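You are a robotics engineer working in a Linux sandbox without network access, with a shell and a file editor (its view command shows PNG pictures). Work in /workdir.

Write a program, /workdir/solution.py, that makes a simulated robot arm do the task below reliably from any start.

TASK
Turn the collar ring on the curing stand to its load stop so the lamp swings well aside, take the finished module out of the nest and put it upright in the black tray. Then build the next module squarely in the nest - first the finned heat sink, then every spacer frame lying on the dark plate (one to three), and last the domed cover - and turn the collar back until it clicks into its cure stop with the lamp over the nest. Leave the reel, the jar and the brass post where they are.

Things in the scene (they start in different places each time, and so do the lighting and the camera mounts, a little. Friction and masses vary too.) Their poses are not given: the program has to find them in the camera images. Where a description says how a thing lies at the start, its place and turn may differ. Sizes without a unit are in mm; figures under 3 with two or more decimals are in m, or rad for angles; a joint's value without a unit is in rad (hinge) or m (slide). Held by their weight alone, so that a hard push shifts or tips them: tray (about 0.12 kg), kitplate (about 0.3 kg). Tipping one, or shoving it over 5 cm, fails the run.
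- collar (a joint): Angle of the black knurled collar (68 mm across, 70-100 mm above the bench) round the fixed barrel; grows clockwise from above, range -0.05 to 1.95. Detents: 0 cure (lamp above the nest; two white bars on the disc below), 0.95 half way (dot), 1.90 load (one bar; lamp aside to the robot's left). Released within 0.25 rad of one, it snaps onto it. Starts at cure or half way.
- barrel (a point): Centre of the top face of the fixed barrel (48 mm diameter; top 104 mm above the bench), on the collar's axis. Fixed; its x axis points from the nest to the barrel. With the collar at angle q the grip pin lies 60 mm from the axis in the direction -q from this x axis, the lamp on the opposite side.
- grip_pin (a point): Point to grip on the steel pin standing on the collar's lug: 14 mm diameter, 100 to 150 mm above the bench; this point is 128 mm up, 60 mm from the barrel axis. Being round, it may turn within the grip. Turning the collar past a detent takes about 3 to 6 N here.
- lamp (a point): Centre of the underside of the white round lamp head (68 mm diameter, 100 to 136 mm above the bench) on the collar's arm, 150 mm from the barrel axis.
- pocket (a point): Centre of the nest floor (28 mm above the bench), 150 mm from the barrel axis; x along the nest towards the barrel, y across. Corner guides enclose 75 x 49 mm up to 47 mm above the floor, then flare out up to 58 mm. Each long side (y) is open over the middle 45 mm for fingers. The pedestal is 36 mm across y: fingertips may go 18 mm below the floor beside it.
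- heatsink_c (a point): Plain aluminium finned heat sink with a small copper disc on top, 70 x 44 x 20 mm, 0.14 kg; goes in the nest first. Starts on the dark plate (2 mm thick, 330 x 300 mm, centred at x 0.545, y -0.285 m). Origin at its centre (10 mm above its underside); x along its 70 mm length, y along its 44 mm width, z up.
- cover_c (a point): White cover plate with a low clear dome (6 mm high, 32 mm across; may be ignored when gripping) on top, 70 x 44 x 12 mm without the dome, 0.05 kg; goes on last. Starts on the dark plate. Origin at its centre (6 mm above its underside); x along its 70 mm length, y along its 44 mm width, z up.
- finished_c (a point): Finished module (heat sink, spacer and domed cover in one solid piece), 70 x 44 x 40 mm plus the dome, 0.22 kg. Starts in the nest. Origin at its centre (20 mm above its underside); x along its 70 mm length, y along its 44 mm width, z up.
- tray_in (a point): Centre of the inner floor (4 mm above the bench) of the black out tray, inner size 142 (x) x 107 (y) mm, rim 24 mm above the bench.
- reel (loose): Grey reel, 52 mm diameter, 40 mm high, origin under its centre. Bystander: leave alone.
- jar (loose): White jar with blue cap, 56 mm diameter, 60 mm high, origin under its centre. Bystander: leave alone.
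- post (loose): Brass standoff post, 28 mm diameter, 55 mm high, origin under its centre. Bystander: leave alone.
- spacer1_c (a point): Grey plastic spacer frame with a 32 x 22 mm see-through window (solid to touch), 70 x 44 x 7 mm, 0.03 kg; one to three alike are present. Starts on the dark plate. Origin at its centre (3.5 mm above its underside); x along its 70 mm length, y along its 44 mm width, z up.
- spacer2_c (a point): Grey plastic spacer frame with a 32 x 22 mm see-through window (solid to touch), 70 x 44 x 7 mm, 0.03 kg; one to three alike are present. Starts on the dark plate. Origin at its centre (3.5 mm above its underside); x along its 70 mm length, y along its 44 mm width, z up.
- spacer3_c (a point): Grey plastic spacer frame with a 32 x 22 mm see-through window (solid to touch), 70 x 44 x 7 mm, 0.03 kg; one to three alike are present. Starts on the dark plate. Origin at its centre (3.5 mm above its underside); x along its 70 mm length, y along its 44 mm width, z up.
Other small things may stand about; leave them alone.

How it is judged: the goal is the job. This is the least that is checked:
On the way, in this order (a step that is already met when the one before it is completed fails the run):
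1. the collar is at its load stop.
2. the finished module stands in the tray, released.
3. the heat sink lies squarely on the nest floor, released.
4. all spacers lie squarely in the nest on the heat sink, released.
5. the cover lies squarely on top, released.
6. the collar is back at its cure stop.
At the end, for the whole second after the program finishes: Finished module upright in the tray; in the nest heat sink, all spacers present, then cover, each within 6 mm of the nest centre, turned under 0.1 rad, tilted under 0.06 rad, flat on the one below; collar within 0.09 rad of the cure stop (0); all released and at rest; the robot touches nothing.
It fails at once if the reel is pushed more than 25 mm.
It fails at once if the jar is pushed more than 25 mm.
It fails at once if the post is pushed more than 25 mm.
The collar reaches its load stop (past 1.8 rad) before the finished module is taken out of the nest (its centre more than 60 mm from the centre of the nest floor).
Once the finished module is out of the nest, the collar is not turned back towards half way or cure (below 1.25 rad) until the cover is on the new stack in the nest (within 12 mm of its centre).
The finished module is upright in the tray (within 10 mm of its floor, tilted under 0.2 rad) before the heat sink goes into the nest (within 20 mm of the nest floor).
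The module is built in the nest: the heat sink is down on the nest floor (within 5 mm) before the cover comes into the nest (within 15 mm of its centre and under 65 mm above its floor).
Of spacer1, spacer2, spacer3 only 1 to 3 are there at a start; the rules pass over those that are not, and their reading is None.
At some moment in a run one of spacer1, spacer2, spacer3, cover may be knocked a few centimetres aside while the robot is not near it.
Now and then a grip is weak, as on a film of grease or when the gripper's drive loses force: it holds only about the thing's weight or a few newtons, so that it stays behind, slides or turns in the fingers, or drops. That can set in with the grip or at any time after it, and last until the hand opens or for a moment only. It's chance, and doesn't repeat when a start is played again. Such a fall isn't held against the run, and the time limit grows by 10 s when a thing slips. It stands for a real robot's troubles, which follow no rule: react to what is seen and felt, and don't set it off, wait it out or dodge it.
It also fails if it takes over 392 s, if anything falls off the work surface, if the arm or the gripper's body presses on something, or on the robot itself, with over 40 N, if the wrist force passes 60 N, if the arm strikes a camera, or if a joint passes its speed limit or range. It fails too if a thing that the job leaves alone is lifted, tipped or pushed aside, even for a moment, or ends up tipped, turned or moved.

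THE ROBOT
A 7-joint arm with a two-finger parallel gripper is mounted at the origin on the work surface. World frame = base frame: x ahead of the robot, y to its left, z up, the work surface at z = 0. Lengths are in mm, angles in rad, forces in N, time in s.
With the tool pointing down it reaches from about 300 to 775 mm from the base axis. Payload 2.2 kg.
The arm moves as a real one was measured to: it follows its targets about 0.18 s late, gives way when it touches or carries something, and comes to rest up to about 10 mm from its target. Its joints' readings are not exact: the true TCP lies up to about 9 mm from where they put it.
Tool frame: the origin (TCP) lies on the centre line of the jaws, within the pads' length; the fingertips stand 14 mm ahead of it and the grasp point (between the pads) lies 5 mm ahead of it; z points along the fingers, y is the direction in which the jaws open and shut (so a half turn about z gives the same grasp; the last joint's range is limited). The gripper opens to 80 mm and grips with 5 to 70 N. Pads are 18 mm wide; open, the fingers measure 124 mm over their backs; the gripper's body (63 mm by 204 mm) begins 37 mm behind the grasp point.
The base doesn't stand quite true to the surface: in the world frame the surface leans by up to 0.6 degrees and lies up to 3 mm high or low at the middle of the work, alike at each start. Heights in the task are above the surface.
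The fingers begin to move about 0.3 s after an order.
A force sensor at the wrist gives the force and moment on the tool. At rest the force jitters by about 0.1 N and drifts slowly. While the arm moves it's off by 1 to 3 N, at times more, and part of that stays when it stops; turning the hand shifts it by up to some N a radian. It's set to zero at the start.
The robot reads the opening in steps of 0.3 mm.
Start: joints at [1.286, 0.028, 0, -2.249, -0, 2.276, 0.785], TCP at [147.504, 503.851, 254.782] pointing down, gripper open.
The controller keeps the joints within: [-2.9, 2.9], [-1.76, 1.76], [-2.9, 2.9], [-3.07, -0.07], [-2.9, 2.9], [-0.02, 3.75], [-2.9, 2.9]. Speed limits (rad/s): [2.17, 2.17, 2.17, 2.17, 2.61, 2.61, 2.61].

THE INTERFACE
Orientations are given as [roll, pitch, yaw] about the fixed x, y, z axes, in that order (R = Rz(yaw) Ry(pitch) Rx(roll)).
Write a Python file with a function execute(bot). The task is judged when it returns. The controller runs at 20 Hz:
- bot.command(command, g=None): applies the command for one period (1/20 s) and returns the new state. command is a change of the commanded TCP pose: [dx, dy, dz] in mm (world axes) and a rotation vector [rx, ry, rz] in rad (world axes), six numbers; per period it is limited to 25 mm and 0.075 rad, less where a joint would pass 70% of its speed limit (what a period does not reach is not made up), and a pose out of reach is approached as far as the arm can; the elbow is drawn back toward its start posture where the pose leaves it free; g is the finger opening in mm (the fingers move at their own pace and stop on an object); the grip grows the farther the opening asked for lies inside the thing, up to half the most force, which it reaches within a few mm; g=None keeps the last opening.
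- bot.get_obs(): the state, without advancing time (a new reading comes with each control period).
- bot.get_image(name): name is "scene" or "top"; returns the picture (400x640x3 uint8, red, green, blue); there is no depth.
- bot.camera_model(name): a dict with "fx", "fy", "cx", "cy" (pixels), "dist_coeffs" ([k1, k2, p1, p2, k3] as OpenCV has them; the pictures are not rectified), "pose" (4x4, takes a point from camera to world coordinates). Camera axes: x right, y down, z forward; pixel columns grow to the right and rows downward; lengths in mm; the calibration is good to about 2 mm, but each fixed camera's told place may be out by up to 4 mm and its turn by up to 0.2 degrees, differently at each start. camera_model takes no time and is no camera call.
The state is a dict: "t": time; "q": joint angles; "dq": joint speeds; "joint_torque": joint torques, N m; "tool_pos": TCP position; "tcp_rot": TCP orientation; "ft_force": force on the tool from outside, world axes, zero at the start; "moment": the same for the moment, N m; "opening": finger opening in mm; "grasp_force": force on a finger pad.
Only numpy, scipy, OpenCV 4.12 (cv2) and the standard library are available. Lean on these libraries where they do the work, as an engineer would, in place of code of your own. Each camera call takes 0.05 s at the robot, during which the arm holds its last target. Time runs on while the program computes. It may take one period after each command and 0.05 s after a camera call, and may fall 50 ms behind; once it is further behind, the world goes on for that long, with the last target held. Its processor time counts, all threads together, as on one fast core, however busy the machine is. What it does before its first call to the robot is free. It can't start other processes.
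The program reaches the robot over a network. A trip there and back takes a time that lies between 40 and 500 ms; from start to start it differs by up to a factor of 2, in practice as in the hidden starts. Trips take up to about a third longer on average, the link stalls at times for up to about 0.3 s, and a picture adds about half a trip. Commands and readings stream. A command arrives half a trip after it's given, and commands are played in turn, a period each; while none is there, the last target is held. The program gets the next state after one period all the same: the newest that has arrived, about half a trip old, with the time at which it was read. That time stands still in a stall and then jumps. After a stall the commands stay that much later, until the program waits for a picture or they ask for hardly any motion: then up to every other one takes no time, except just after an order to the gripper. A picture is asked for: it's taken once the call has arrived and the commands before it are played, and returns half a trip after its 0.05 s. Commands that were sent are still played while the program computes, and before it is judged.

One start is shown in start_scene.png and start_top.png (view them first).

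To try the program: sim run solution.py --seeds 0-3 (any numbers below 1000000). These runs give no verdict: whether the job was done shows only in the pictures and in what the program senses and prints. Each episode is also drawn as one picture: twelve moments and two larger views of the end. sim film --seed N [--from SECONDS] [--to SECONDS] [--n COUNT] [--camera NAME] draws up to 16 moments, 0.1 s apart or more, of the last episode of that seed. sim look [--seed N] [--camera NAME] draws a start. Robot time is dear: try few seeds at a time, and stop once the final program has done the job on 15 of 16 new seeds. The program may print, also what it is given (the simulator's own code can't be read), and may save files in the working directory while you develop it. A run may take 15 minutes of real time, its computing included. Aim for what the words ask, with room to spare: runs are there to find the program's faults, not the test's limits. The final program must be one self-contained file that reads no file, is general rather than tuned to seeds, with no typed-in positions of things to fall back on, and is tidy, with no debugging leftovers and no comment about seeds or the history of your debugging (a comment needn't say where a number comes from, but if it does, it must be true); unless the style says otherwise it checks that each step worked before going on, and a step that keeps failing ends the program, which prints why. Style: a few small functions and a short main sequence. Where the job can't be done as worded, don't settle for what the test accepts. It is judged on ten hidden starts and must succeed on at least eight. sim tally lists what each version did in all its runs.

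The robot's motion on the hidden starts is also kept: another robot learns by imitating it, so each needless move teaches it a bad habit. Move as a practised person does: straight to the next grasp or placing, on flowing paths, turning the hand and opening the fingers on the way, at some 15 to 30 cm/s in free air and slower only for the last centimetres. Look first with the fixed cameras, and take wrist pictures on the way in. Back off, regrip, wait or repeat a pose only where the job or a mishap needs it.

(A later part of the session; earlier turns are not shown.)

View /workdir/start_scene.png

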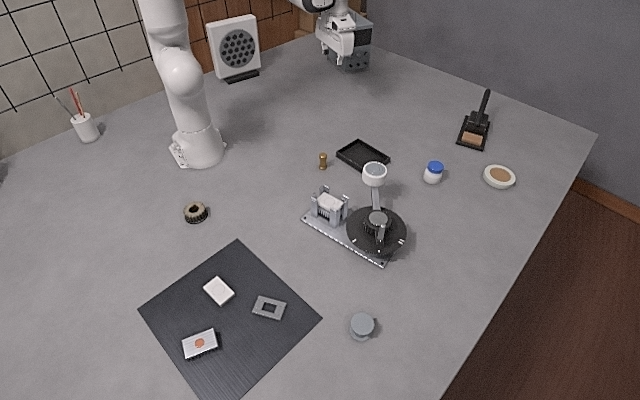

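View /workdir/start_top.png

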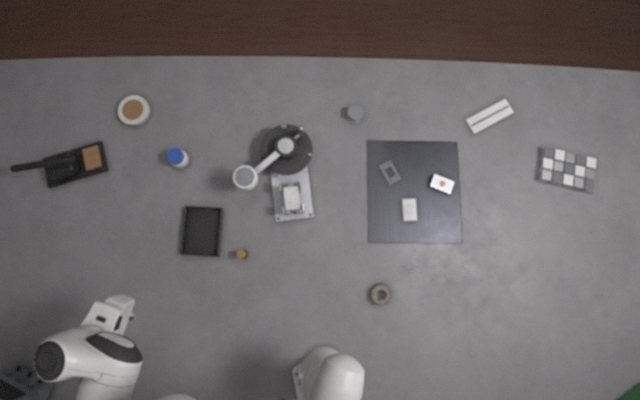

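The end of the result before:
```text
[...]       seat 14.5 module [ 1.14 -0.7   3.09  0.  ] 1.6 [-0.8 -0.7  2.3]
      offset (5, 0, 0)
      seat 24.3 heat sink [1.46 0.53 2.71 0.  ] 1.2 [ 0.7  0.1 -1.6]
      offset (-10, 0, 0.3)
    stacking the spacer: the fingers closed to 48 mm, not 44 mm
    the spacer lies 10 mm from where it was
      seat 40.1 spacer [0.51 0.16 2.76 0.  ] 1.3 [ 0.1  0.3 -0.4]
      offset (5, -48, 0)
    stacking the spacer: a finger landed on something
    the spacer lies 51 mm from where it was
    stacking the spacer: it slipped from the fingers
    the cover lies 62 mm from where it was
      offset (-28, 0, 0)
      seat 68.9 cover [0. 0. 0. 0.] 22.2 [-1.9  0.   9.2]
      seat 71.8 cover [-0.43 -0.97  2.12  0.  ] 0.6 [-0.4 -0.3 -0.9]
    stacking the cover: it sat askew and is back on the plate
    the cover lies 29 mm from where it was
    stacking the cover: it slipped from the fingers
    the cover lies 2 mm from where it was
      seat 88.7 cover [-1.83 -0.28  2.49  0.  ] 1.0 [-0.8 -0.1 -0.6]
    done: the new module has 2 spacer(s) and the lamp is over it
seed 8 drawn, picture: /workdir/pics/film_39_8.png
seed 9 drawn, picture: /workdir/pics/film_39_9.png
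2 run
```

```bash
cd /workdir/dev; python3 - <<'E'
import pickle,numpy as np
np.set_printoptions(precision=1,suppress=True,linewidth=200)
L=pickle.load(open('../data/run_90804.pkl','rb'))[1]
for i in range(30,len(L)):
    if L[i][2]==36 and L[i][3]['opening']<40<L[i-1][3]['opening']:
        for j in list(range(i-70,i-8,4))+list(range(i-8,i+6)):
            g,w,wd,o,p,s=L[j];print('%.2f'%o['t'],g[:3],p[:3],wd,round(o['opening'],1),round(o['grasp_force'],1),o['ft_force'])
        print()
E
```

View /workdir/pics/film_39_9.png

```text
50.83 [ 516.6 -265.2    4. ] [ 518.  -264.1    3.5] 36.0 61.9 0.0 [-0.   0.3  0.2]
51.04 [ 516.6 -265.2    4. ] [ 517.9 -264.2    3.5] 36.0 61.9 0.0 [-0.2 -0.3 -0.3]
51.23 [ 516.6 -265.2    4. ] [ 518.  -264.2    3.5] 36.0 49.5 0.0 [-0.2 -0.2  0. ]
51.44 [ 516.6 -265.2   16. ] [ 518.  -264.2    3.5] 36.0 43.5 35.0 [-0.2 -0.3 -0.2]
51.62 [ 510.9 -242.6   36.6] [ 517.9 -264.2    3.5] 36.0 43.5 35.0 [-0.1 -0.1 -0. ]
51.86 [ 499.5 -197.4   53.8] [ 518.9 -264.7    5.2] 36.0 43.5 35.0 [-0.3  0.2 -1.3]
52.05 [ 488.2 -152.2   71. ] [ 517.4 -259.    20.1] 36.0 43.5 35.0 [-0.4 -1.2 -1.8]
52.25 [ 476.8 -107.    88.2] [ 507.5 -224.4   41.5] 36.0 43.5 35.0 [-0.9  0.4  0.8]
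52.46 [465.5 -61.8 105.4] [ 497.1 -177.4   62.8] 36.0 43.5 35.0 [-0.8  0.7 -1.7]
52.63 [454.2 -17.  115.5] [ 486.8 -138.1   77.7] 36.0 43.5 35.0 [-0.2 -0.2 -1.7]
52.86 [442.2  30.9 115.5] [474.  -87.7  96.1] 36.0 43.5 35.0 [-0.5  2.   0.3]
53.05 [439.2  42.9 106.7] [462.5 -44.7 110.2] 36.0 43.5 35.0 [-0.9 -0.9 -0.7]
53.23 [439.2  42.9  95. ] [451.9  -5.7 115.1] 36.0 43.5 35.0 [-1.9 -0.1 -1.7]
53.43 [439.2  42.9  83.2] [442.7  30.9 112.8] 36.0 43.5 35.0 [-0.1  0.3 -2.4]
53.65 [439.2  42.9  71.4] [440.8  40.  103.3] 36.0 43.5 35.0 [-0.7  0.4 -2. ]
53.84 [439.2  42.9  63.2] [439.9  43.2  90.1] 36.0 43.5 35.0 [-0.6  1.1  0.1]
53.92 [439.2  42.9  60.9] [439.5  43.4  85.3] 36.0 43.5 35.0 [-0.9 -0.4  0. ]
53.99 [439.2  42.9  59.7] [439.2  43.2  80.8] 36.0 43.5 35.0 [ 0.8  0.  -1.8]
54.05 [439.2  42.9  58.5] [439.   43.   77.3] 36.0 43.5 35.0 [ 0.3 -1.2 -0.5]
54.10 [439.2  42.9  57.4] [438.8  42.8  74.5] 36.0 43.5 35.0 [-0.4 -0.5 -0.5]
54.14 [439.2  42.9  56.2] [438.6  42.7  72.2] 36.0 43.8 11.0 [-0.5  0.5 -0.9]
54.19 [439.2  42.9  55. ] [438.4  42.6  69.6] 36.0 44.1 2.8 [-0.4  0.8 -0.8]
54.22 [439.2  42.9  55. ] [438.3  42.6  68.3] 36.0 44.1 2.3 [-0.2  0.3 -1.6]
54.27 [439.2  42.9  55. ] [438.1  42.6  66. ] 36.0 40.6 0.0 [-0.7 -0.3 -1.4]
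54.34 [439.2  42.9  55. ] [438.2  42.6  63.3] 36.0 36.9 0.0 [-0.5  0.4 -0.8]
54.38 [439.2  42.9  67.3] [438.3  42.7  62. ] 36.0 36.3 0.8 [-0.9  0.3  1.2]
54.45 [439.2  42.9  79.6] [439.3  42.8  62. ] 36.0 36.0 0.6 [-0.4 -0.4  1.7]
54.48 [439.2  42.9  91.8] [439.6  42.9  61.9] 36.0 36.0 2.7 [-1.8 -0.6  4.9]
54.53 [439.2  42.9 104.1] [439.9  42.9  61.9] 36.0 36.0 1.8 [-1.1 -0.2  3.5]
54.58 [439.2  42.9 116.4] [440.2  42.9  61.9] 36.0 36.0 2.9 [-1.9 -0.   5.4]

75.77 [361.4 -31.3 170.4] [318.4  29.  221.8] 62.0 61.9 0.0 [-0.1  0.  -0.1]
75.94 [385.9 -67.2 142.1] [322.2  24.2 216.9] 62.0 61.9 0.0 [-2.   1.   0.5]
76.12 [ 410.5 -103.2  113.7] [341.5  -1.4 197.5] 62.0 61.9 0.0 [-1.9 -0.3  1.5]
76.35 [ 435.  -139.1   85.4] [373.4 -41.6 163.6] 62.0 61.9 0.0 [-1.5  0.1  0.4]
76.58 [ 459.6 -175.    57.1] [402.3 -80.9 130.3] 62.0 61.9 0.0 [ 2.7  0.6 -1. ]
76.76 [ 465.7 -184.    33. ] [ 424.4 -112.4  104.6] 62.0 61.9 0.0 [-2.7  0.9 -2.1]
76.97 [ 465.7 -184.    21.8] [ 448.9 -148.3   76.4] 62.0 61.9 0.0 [ 0.1  0.8 -0.2]
77.15 [ 465.7 -184.    10.6] [ 463.5 -172.6   50.5] 62.0 61.9 0.0 [ 0.7 -1.2 -0.3]
77.33 [ 465.7 -184.     5. ] [ 466.4 -180.1   29.9] 62.0 61.9 0.0 [-1.8 -0.5 -0.4]
77.54 [ 465.7 -184.     5. ] [ 467.1 -182.4   17.9] 62.0 61.9 0.0 [ 0.2  0.8 -0.5]
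77.77 [ 465.7 -184.     5. ] [ 466.8 -183.7    7.8] 62.0 61.9 0.0 [-0.8  0.3 -0.4]
77.97 [ 465.7 -184.     5. ] [ 466.7 -183.2    4.2] 36.0 61.9 0.0 [-0.5 -0.1 -0.1]
78.17 [ 465.7 -184.     5. ] [ 466.7 -182.9    3.9] 36.0 61.9 0.0 [-0.2 -0.4 -0. ]
78.37 [ 465.7 -184.     5. ] [ 466.7 -182.9    3.9] 36.0 60.5 0.0 [-0.2 -0.3 -0.2]
78.58 [ 465.7 -184.     5. ] [ 466.7 -182.9    3.9] 36.0 43.8 35.0 [-0.3 -0.3  0. ]
78.76 [ 465.7 -184.    30. ] [ 466.7 -183.     3.9] 36.0 43.8 14.7 [-0.3 -0.4 -0.1]
78.85 [ 463.5 -165.1   43.5] [ 466.7 -183.     3.9] 36.0 44.1 2.3 [-0.5 -0.3 -0.1]
78.90 [ 462.3 -155.6   50.2] [ 466.7 -183.     3.9] 36.0 44.1 2.1 [-0.5 -0.1 -0.2]
78.94 [ 461.2 -146.2   56.9] [ 466.8 -183.     3.9] 36.0 44.1 2.1 [-0.8 -0.3 -0.3]
78.99 [ 460.1 -136.7   63.7] [ 466.9 -183.     4. ] 36.0 44.1 2.1 [-0.7 -0.6 -0.2]
79.04 [ 458.9 -127.3   70.4] [ 467.1 -183.1    4.5] 36.0 44.1 2.1 [-0.7 -0.4 -0.7]
79.12 [ 457.8 -117.8   77.2] [ 468.2 -183.5    7.2] 36.0 44.1 2.1 [-1.  -0.6 -1.1]
79.15 [ 456.7 -108.4   83.9] [ 468.6 -183.5    9.5] 36.0 44.1 2.1 [-0.5 -0.1 -2. ]
79.22 [455.3 -97.   88.9] [ 468.6 -182.5   15.9] 36.0 41.2 0.0 [-2.2 -1.8 -2. ]
79.27 [454.  -85.7  93.9] [ 467.8 -180.    22.2] 36.0 37.7 0.0 [-1.7 -1.3 -0.6]
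79.29 [454.  -85.7  95.4] [ 467.4 -178.    25.6] 57.727999999999994 37.2 0.0 [-0.3 -1.4 -0.2]
79.38 [454.  -85.7  95.4] [ 465.5 -168.1   38.1] 57.727999999999994 36.3 0.0 [ 1.   0.9 -0. ]
79.40 [454.  -85.7  95.4] [ 465.  -164.2   41.9] 57.727999999999994 36.0 0.0 [-0.4 -1.   0.5]
79.43 [454.  -85.7  95.4] [ 464.4 -158.6   47.1] 57.727999999999994 36.0 0.0 [ 0.5  0.5 -0.1]
79.51 [454.  -85.7  95.4] [ 463.  -144.8   58.7] 57.727999999999994 36.0 0.0 [-0.4  0.4 -2. ]
```

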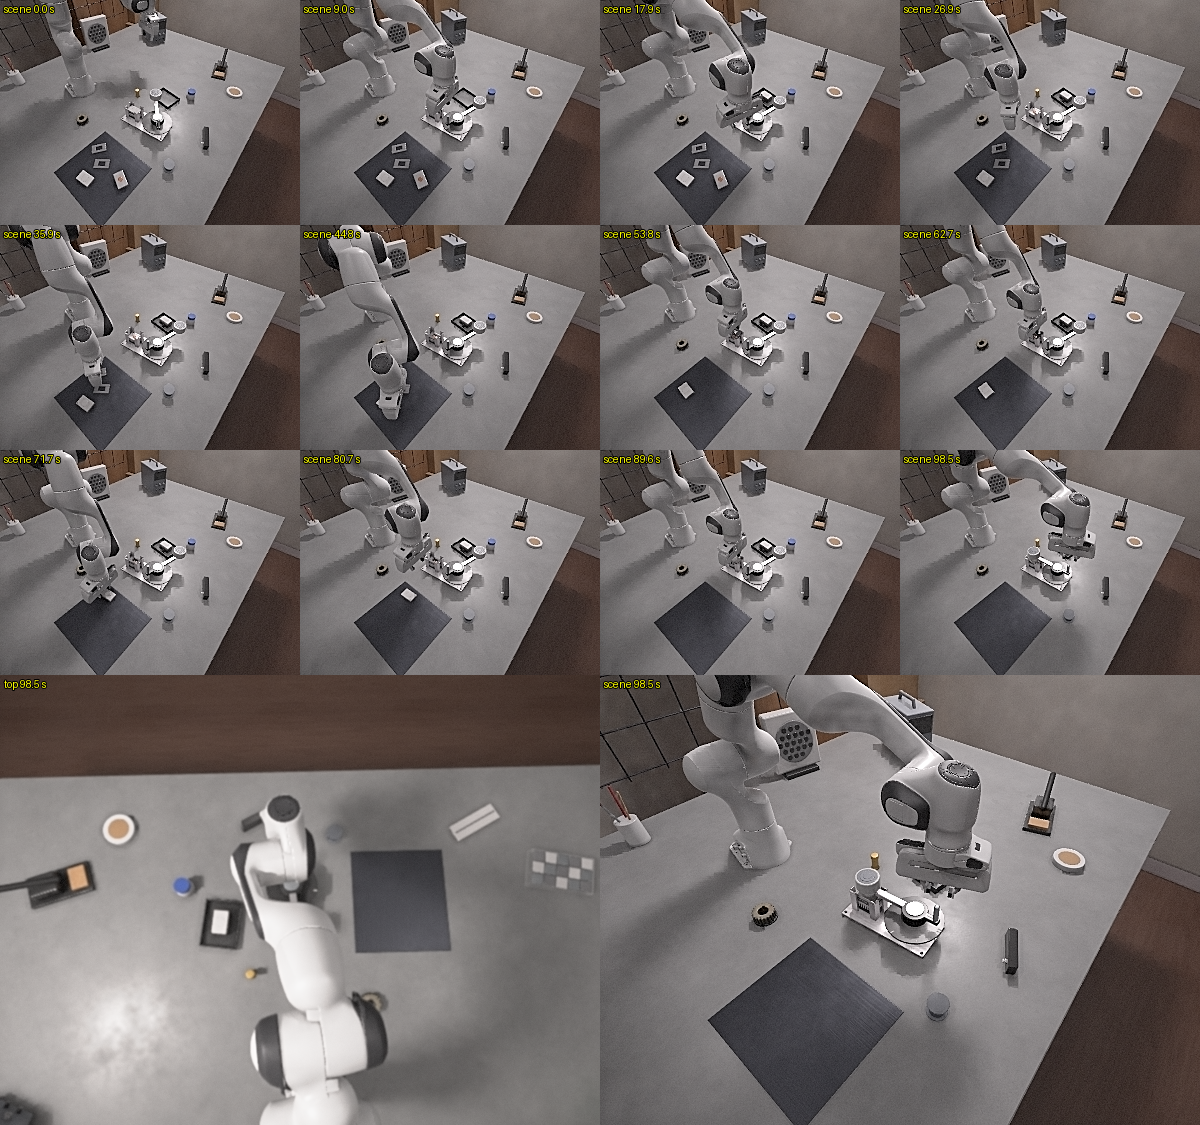

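```bash
cd /workdir; awk 'length>105{print FILENAME": "FNR": "length}' solution.py; wc -l solution.py; python3 - <<'E'
import ast,re
s=open('solution.py').read();t=ast.parse(s)
names={n.name for n in ast.walk(t) if isinstance(n,(ast.FunctionDef,ast.ClassDef))}|{n.id for n in ast.walk(t) if isinstance(n,ast.Name) and isinstance(n.ctx,ast.Store) and n.id.isupper()}
print([n for n in names if len(re.findall(r'\b'+n+r'\b',s))<2])
E
sed -n '/^def travel/,$p' solution.py
```

```text
solution.py: 682: 106
solution.py: 694: 111
solution.py: 784: 106
solution.py: 822: 109
solution.py: 849: 110
933 solution.py
['execute']
def travel(cell, to, width=None, part=None, hold=None):
    """Lift, then fly on a low arch to just above the pose `to`, setting the fingers on the way."""
    arm = cell.arm
    shares = np.linspace(0, 1, 31)
    poses = arm.goal + shares[:, None] * (np.array(to) - arm.goal)
    boxes = [BODY_BOX, *finger_boxes(max(arm.opening, width or 0))] + ([load_box(hold)] if hold else [])
    heights = lowest(cell.obstacles(part if hold else None), poses[:, [0, 1, 3]], boxes, 18) + 28
    off_plate = (abs(poses[:, :2] - PLATE_POSE[:2]) > PLATE_SIZE / 2 + 20).any(1)
    heights = np.maximum(heights, off_plate * (BYSTANDER_TOP + 22 + (hold.hang if hold else 0)))
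    heights[[0, -1]] = np.maximum(heights[[0, -1]], [arm.goal[2], to[2] + 45])
    poses[:, 2] = heights
    arm.move(poses[0], BRISK)
    arm.width = width or arm.width
    k = 0
    while k < len(shares) - 1:
        slopes = (heights[k + 1:] - heights[k]) / (shares[k + 1:] - shares[k])
        k += 1 + np.flatnonzero(slopes > slopes.max() - 1e-6)[-1]
        arm.move(poses[k], FAST)


def take(cell, pose, size):
    """Bring the open hand down round a thing and grip it."""
    travel(cell, pose, OPENING[size])
    cell.arm.lower([(pose[2] + 28, BRISK), (pose[2], CAREFUL)], 2.5)
    if cell.arm.pose[2] > pose[2] + 3.5:
        raise Mishap("a finger landed on something")
    cell.arm.grip(size)


def pick(cell, part, size=WIDTH):
    """Grip a part across its width or along its length."""
    arm = cell.arm
    yaw = cell.hand_yaw(part.pose[2] + (size == LENGTH) * np.pi / 2)
    take(cell, np.r_[part.pose[:2], part.floor + GRIP_HEIGHT[part.kind], yaw], size)
    return Hold(turn(part.pose[:2] - arm.pose[:2], -arm.pose[3])[0], arm.pose[2] - part.floor, size)


def set_down(cell, part, hold, pose, floor):
    """Carry the held part down onto a floor; return how far above it the part came to rest."""
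    z = floor + hold.hang
    travel(cell, np.r_[pose[:2] - turn([hold.along, 0], pose[2]), z, pose[2]], None, part, hold)
    clear = max(z + 30, GUIDE_TOP + 30 + hold.hang if floor >= NEST_FLOOR else 0)
    cell.arm.lower([(clear, BRISK), (z + 9, CAREFUL), (z - PRESS, GENTLE)], PRESS + 1.5)
    return cell.arm.pose[2] - z


def let_go(arm, hold, gap):
    """Release a part that has been set down, provided that it feels seated."""
    if gap > SEATED:
        raise Mishap(f"it touched down {gap:.0f} mm early")
    if not arm.holds(hold.size, SOME_GRIP):
        raise Mishap("it felt loose in the fingers")
    arm.release(OPENING[hold.size], PRESS)


def step_back(cell):
    """Let go, draw the hand up and towards the base, out of the cameras' way, and look."""
    arm = cell.arm
    if arm.opening > arm.width + 1.5:
        arm.release(min(arm.opening + 20, OPENING[LENGTH]), PRESS)
        arm.await_open()
    bearing = np.arctan2(arm.goal[1], arm.goal[0])
    arm.move([*arm.goal[:2], max(arm.goal[2], 190), arm.goal[3]], FAST)
    arm.move([*turn([320, 0], bearing + (0.5 if bearing < 0.25 else -0.5)), 220, cell.nest[2]], FAST)
    arm.wait(0.4)
    cell.look()


# ---------------------------------------------------------------- keeping track of the parts

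def find_strays(cell, kind, known, least):
    """Parts of a kind that have come to lie off the plate: on the bench or on the stand."""
    places = ((0.0, WITHIN_REACH), (BASE_TOP, around(cell.nest, 120)), (DISC_TOP, around(cell.stand, 80)))
    return [part for floor, area in places
            for part in find_parts(cell.cameras, kind, floor, area, known, least=least,
                                   before=cell.first_views)]


def find_again(cell, part, known, least, far=True):
    """Update a part's pose from the latest pictures; return whether it was seen."""
    seen = find_parts(cell.cameras, part.kind, PLATE_TOP, around(PLATE_POSE, PLATE_SIZE / 2 + 10),
                      known, least=least)
    if far and not (seen and seen[0].score > SURE):
        occupied = [Part("stack", cell.nest, NEST_FLOOR)]
        occupied += [Part("tray", spot, TRAY_FLOOR) for spot in grid(around(cell.tray, 60), 40).reshape(-1, 2)]
        seen += find_strays(cell, part.kind, known + occupied, least)
    if seen:
        best = max(seen, key=lambda p: p.score)
        print(f"the {part.kind} lies {distance(best.pose, part.pose):.0f} mm from where it was")
        part.pose, part.floor = best.pose, best.floor
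    return bool(seen)


def in_place(cell, part):
    seen = find_parts(cell.cameras, part.kind, part.floor, around(part.pose, CELL), yaws=part.pose[2:])
    return bool(seen) and distance(seen[0].pose, part.pose) < 2.5


def all_seen(cell, far):
    """Follow any waiting part that has been moved; return whether none is missing."""
    known = [part for part in cell.loose if in_place(cell, part)]
    for part in cell.loose:
        if part not in known and find_again(cell, part, known, FAINT if far else PLAIN, far):
            known.append(part)
    return len(known) == len(cell.loose)


def check_waiting_parts(cell):
    """While the fingers open, see whether the parts on the plate still lie where they did."""
    if cell.loose:
        cell.look()
        if not all_seen(cell, far=False):
            step_back(cell)
            if not all_seen(cell, far=True):
                raise Failure("a part has gone from the plate")
    cell.arm.await_open()


# ---------------------------------------------------------------- the collar

def crank(cell, target):
    """Take the pin, carry it round the barrel to the target angle and let go."""
    arm = cell.arm
    take(cell, cell.pin(cell.collar), PIN_WIDTH)
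    count = int(abs(target - cell.collar) / (TURN_RATE * PERIOD)) + 2
    for angle in np.linspace(cell.collar, target, count)[1:]:
        arm.step(cell.pin(angle) - arm.goal)
        if np.linalg.norm(arm.force) > 30:
            arm.stop()
            raise Mishap("it resists")
    if not arm.wait(1.5, lambda: distance(arm.pose, arm.goal) < 0.12 * PIN_RADIUS):
        raise Mishap("it stopped short")
    arm.release(OPENING[PIN_WIDTH])


def turn_collar(cell, target):
    for _ in range(TRIES):
        try:
            crank(cell, target)
            cell.look()
            lamp = find_yaw(cell.cameras, LAMP, cell.stand)
            if lamp is None:
                raise Mishap("the lamp is hidden")
        except Mishap as mishap:
            print(f"turning the collar: {mishap}")
            step_back(cell)
            lamp = find_yaw(cell.cameras, LAMP, cell.stand)
            if lamp is None:
                raise Failure("cannot see the lamp") from None
        cell.arm.await_open()
        cell.collar = wrap(cell.stand[2] - lamp)
        if abs(cell.collar - target) < 0.15:
            cell.collar = target
            return
    raise Failure("the collar does not reach its stop")


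# ---------------------------------------------------------------- the finished module

def spot_in_tray(cell):
    """A pose for the module, as near the tray's middle as the lamp leaves room for the hand."""
    spots = np.array([(*(cell.tray[:2] + turn([x, y], cell.tray[2])), cell.hand_yaw(cell.tray[2]) + d)
                      for d in (0, -0.4, 0.4) for y in (0, -12, 12) for x in (0, -12, 12, -22, 22)])
    needed = lowest(cell.obstacles(), spots, [BODY_BOX], 20)
    return spots[np.maximum(needed, GRIP_HEIGHT["module"]).argmin()]


def stands_in_tray(cell, module):
    rim = placed(part_outline("module", 0), module.pose)[:, :2]
    return (abs(turn(rim - cell.tray[:2], -cell.tray[2])) < TRAY_INSIDE / 2 + 3).all()


def find_module(cell):
    seen = (find_parts(cell.cameras, "module", TRAY_FLOOR, around(cell.tray, 70), least=SURE)
            or find_parts(cell.cameras, "module", NEST_FLOOR, around(cell.nest, CELL), yaws=cell.nest[2:])
            or find_strays(cell, "module", cell.loose, SURE))
    if not seen:
        raise Failure("the module is nowhere to be seen standing upright")
    return max(seen, key=lambda p: p.score)


def unload(cell):
    module = Part("module", cell.nest, NEST_FLOOR)
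    for _ in range(TRIES):
        try:
            hold = pick(cell, module)
            let_go(cell.arm, hold, set_down(cell, module, hold, spot_in_tray(cell), TRAY_FLOOR))
            return
        except Mishap as mishap:
            print(f"unloading the module: {mishap}")
            step_back(cell)
        module = find_module(cell)
        if stands_in_tray(cell, module):
            return
    raise Failure("the module does not get into the tray")


# ---------------------------------------------------------------- the new module

def has_room(cell, part, size, shifts=(0, 0, 0)):
    """Whether the open hand fits round the part, for each of the shifts from where it lies."""
    poses = part.pose + np.atleast_2d(shifts) + [0, 0, (size == LENGTH) * np.pi / 2]
    obstacles, z = cell.obstacles(part), part.floor + GRIP_HEIGHT[part.kind]
    return ((lowest(obstacles, poses, [BODY_BOX], 5) < z - 1)
            & (lowest(obstacles, poses, finger_boxes(OPENING[size]), 0) < z))


def slide_clear(cell, part):
    """Press on a part that cannot be gripped where it lies and draw it to where it can."""
    arm, obstacles, top = cell.arm, cell.obstacles(part), part.floor + HEIGHT[part.kind]
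    presses = np.array([(*(part.pose[:2] + turn([x, y], part.pose[2])), yaw)
                        for x in (0, -18, 18) for y in (0, -11, 11) for yaw in ALL_YAWS])
    shifts = np.array([turn([length, 0, 0], a) for length in (50, 75, 100) for a in np.arange(0, 6.2, 0.39)])
    useful = has_room(cell, part, WIDTH, 0.75 * shifts) | has_room(cell, part, LENGTH, 0.75 * shifts)
    for shift in shifts[useful]:
        way = np.linspace(0, 1, 5)[:, None] * shift
        if lowest(obstacles, part.pose + way[1:], [(LENGTH / 2, WIDTH / 2, 0)], -2).max() > part.floor:
            continue
        fits = np.all([lowest(obstacles, presses + w, [BODY_BOX, *finger_boxes(0)], 3) < top - 1
                       for w in way], 0)
        if fits.any():
            x, y, yaw = presses[fits.argmax()]
            travel(cell, [x, y, top, yaw], 1.0)
            arm.lower([(top + 28, BRISK), (top + 9, CAREFUL), (top - 1, GENTLE)], 2.5)
            arm.move([x, y, top - 8, yaw], GENTLE)
            arm.move(arm.goal + np.r_[shift, 0], CAREFUL)
            arm.wait(0.3)
            arm.move(arm.goal + [0, 0, 40, 0], BRISK)
            raise Mishap("it had to be drawn into the clear")
    raise Failure(f"no room for the hand at the {part.kind}")


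def put_on_plate(cell, part, hold, margin):
    """Set the held part down on the nearest spot of the plate where it can be gripped across."""
    arm = cell.arm
    places = grid(around(PLATE_POSE, PLATE_SIZE / 2 - 45), 12).reshape(-1, 2)
    spots = np.array([(x, y, arm.goal[3] + d) for x, y in places for d in (-0.5, 0, 0.5)])
    across = spots + [0, 0, (hold.size == LENGTH) * np.pi / 2]
    obstacles, z = cell.obstacles(part), PLATE_TOP + GRIP_HEIGHT[part.kind]
    free = lowest(obstacles, spots, [BODY_BOX, *finger_boxes(OPENING[hold.size]), load_box(hold)], margin) < z
    free &= lowest(obstacles, across, [BODY_BOX, *finger_boxes(OPENING[WIDTH])], 12) < z
    if not free.any():
        raise Failure(f"no room on the plate for the {part.kind}")
    cost = distance(spots, arm.goal) + 40 * abs(spots[:, 2] - arm.goal[3])
    gap = set_down(cell, part, hold, spots[np.where(free, cost, np.inf).argmin()], PLATE_TOP)
    part.pose = np.r_[arm.pose[:2] + turn([hold.along, 0], arm.pose[3]),
                      arm.pose[3] + (hold.size == LENGTH) * np.pi / 2]
    part.floor = PLATE_TOP
    let_go(arm, hold, gap)
    arm.await_open()


def take_back(cell, part, hold):
    """Return a part that sits badly in the fingers to the plate, to be looked at and gripped anew."""
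    cell.arm.move([*cell.arm.goal[:2], GUIDE_TOP + 60, cell.arm.goal[3]], BRISK)
    put_on_plate(cell, part, hold, 20)
    raise Mishap("it sat askew and is back on the plate")


def into_nest(cell, part):
    """One try at putting a part on the stack, moving it into the clear first if need be."""
    if not has_room(cell, part, WIDTH)[0]:
        if not has_room(cell, part, LENGTH)[0]:
            slide_clear(cell, part)
        put_on_plate(cell, part, pick(cell, part, LENGTH), 8)
    hold = pick(cell, part)
    gap = set_down(cell, part, hold, cell.nest, cell.stack_top)
    if gap > max(SEATED, FLARE_FOOT - 3 - cell.stack_top):
        take_back(cell, part, hold)
    let_go(cell.arm, hold, gap)


def feel_in_nest(cell, part):
    """Press on the stack to learn whether a part that got away lies on it; fetch it if askew."""
    arm, top = cell.arm, cell.stack_top + HEIGHT[part.kind]
    travel(cell, np.r_[cell.nest[:2], top, cell.nest[2]], 28.0)
    arm.lower([(top - 5.5, GENTLE)], 1.0)
    arm.wait(0.5)
    excess = arm.pose[2] - top
    if excess > 2.5:
        z = max(top + excess - 10, cell.stack_top + GRIP_HEIGHT[part.kind])
        take(cell, np.r_[cell.nest[:2], z, cell.nest[2]], WIDTH)
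        take_back(cell, part, Hold(0.0, GRIP_HEIGHT[part.kind], WIDTH))
    return excess > -2.5


def add_to_stack(cell, kind):
    part = max((p for p in cell.loose if p.kind == kind),
               key=lambda p: (has_room(cell, p, WIDTH)[0], p.pose[1]))
    others, in_sight = [p for p in cell.loose if p is not part], True
    for _ in range(TRIES):
        least = SURE
        try:
            if in_sight:
                into_nest(cell, part)
            if in_sight or feel_in_nest(cell, part):
                cell.loose, cell.stack_top = others, cell.stack_top + HEIGHT[kind]
                return
            least = FAINT
        except Mishap as mishap:
            print(f"stacking the {kind}: {mishap}")
        step_back(cell)
        in_sight = find_again(cell, part, [p for p in others if in_place(cell, p)], least)
        if not in_sight and least == FAINT:
            raise Failure(f"the {kind} is neither in the nest nor to be seen lying flat")
    raise Failure(f"the {kind} does not get into the nest")


def execute(bot):
    try:
        cell = Cell(bot)
        spacers = sum(part.kind == "spacer" for part in cell.loose)
        turn_collar(cell, LOAD)
        unload(cell)
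        for kind in ["heat sink"] + ["spacer"] * spacers + ["cover"]:
            check_waiting_parts(cell)
            add_to_stack(cell, kind)
        cell.arm.await_open()
        turn_collar(cell, CURE)
        cell.arm.move(cell.arm.goal + [0, 0, 70, 0], BRISK)
        cell.arm.wait(0.7)
        print(f"done: the new module has {spacers} spacer(s) and the lamp is over it")
    except Failure as failure:
        print(f"stopped: {failure}")
```

```bash
cd /workdir; python3 - <<'E'
s=open('solution.py').read()
def sub(a,b):
    global s
    assert a in s,a
    s=s.replace(a,b)
sub("(BASE_TOP, around(cell.nest, 120)), (DISC_TOP,","(BASE_TOP, around(cell.nest, 120)),\n              (DISC_TOP,")
sub('''        occupied = [Part("stack", cell.nest, NEST_FLOOR)]
        occupied += [Part("tray", spot, TRAY_FLOOR) for spot in grid(around(cell.tray, 60), 40).reshape(-1, 2)]
''','''        spots = [cell.nest, *grid(around(cell.tray, 60), 40).reshape(-1, 2)]
        occupied = [Part("module", spot, 0.0) for spot in spots]
''')
sub("around(cell.nest, CELL), yaws=cell.nest[2:])","around(cell.nest, CELL),\n                          yaws=cell.nest[2:])")
sub("for length in (50, 75, 100) for a in np.arange(0, 6.2, 0.39)])","for length in (50, 75, 100)\n                       for a in np.arange(16) * np.pi / 8])")
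sub('''    free = lowest(obstacles, spots, [BODY_BOX, *finger_boxes(OPENING[hold.size]), load_box(hold)], margin) < z
''','''    loaded_hand = [BODY_BOX, *finger_boxes(OPENING[hold.size]), load_box(hold)]
    free = lowest(obstacles, spots, loaded_hand, margin) < z
''')
sub('''    if cell.loose:
        cell.look()
        if not all_seen(cell, far=False):
            step_back(cell)
            if not all_seen(cell, far=True):
                raise Failure("a part has gone from the plate")
''','''    cell.look()
    if not all_seen(cell, far=False):
        step_back(cell)
        if not all_seen(cell, far=True):
            raise Failure("a part has gone from the plate")
''')
sub('''def add_to_stack(cell, kind):
''','''def add_to_stack(cell, kind):
    """Stack a part of this kind.  If it gets away, look for it, and failing that feel in the nest."""
''')
open('solution.py','w').write(s)
E
sim run solution.py --seeds 100-103; sim run solution.py --seeds 104-107
```

```text
seed 100: ran (51.27 s, 0.27 s of it while the program computed)
  peaks (forces smoothed over 0.04 s; joint_speed as a share of its limit): {'wrist_N': 11.05, 'joint_speed': 0.39}
  printed:
    the cover lies 35 mm from where it was
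    done: the new module has 1 spacer(s) and the lamp is over it
seed 101: ran (59.78 s, 0.23 s of it while the program computed)
  peaks (forces smoothed over 0.04 s; joint_speed as a share of its limit): {'wrist_N': 10.61, 'joint_speed': 0.44}
  printed:
    the spacer lies 43 mm from where it was
    done: the new module has 2 spacer(s) and the lamp is over it
seed 102: ran (56.18 s, 0.24 s of it while the program computed)
  peaks (forces smoothed over 0.04 s; joint_speed as a share of its limit): {'wrist_N': 10.36, 'joint_speed': 0.41}
  printed:
    the cover lies 43 mm from where it was
    done: the new module has 1 spacer(s) and the lamp is over it
seed 103: ran (59.89 s, 0.28 s of it while the program computed)
  peaks (forces smoothed over 0.04 s; joint_speed as a share of its limit): {'wrist_N': 11.58, 'joint_speed': 0.51}
  printed:
    the spacer lies 39 mm from where it was
    done: the new module has 2 spacer(s) and the lamp is over it
seed 100 drawn, picture: /workdir/pics/film_43_100.png
seed 101 drawn, picture: /workdir/pics/film_43_101.png
seed 102 drawn, picture: /workdir/pics/film_43_102.png
seed 103 drawn, picture: /workdir/pics/film_43_103.png
4 run
seed 104: ran (78.01 s, 0.91 s of it while the program computed)
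  peaks (forces smoothed over 0.04 s; joint_speed as a share of its limit): {'wrist_N': 13.27, 'joint_speed': 0.43}
  printed:
    stacking the spacer: it touched down 4 mm early
    stacking the cover: it touched down 3 mm early
    done: the new module has 2 spacer(s) and the lamp is over it
seed 105: ran (76.38 s, 0.31 s of it while the program computed)
  peaks (forces smoothed over 0.04 s; joint_speed as a share of its limit): {'wrist_N': 11.09, 'joint_speed': 0.6}
  printed:
    unloading the module: it slipped from the fingers
    the spacer lies 47 mm from where it was
    done: the new module has 3 spacer(s) and the lamp is over it
seed 106: ran (60.73 s, 0.21 s of it while the program computed)
  peaks (forces smoothed over 0.04 s; joint_speed as a share of its limit): {'wrist_N': 7.59, 'joint_speed': 0.54}
  printed:
    unloading the module: it slipped from the fingers
    done: the new module has 1 spacer(s) and the lamp is over it
seed 107: ran (64.78 s, 0.23 s of it while the program computed)
  peaks (forces smoothed over 0.04 s; joint_speed as a share of its limit): {'wrist_N': 9.13, 'joint_speed': 0.5}
  printed:
    done: the new module has 3 spacer(s) and the lamp is over it
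seed 104 drawn, picture: /workdir/pics/film_47_104.png
seed 105 drawn, picture: /workdir/pics/film_47_105.png
seed 106 drawn, picture: /workdir/pics/film_47_106.png
seed 107 drawn, picture: /workdir/pics/film_47_107.png
4 run
```

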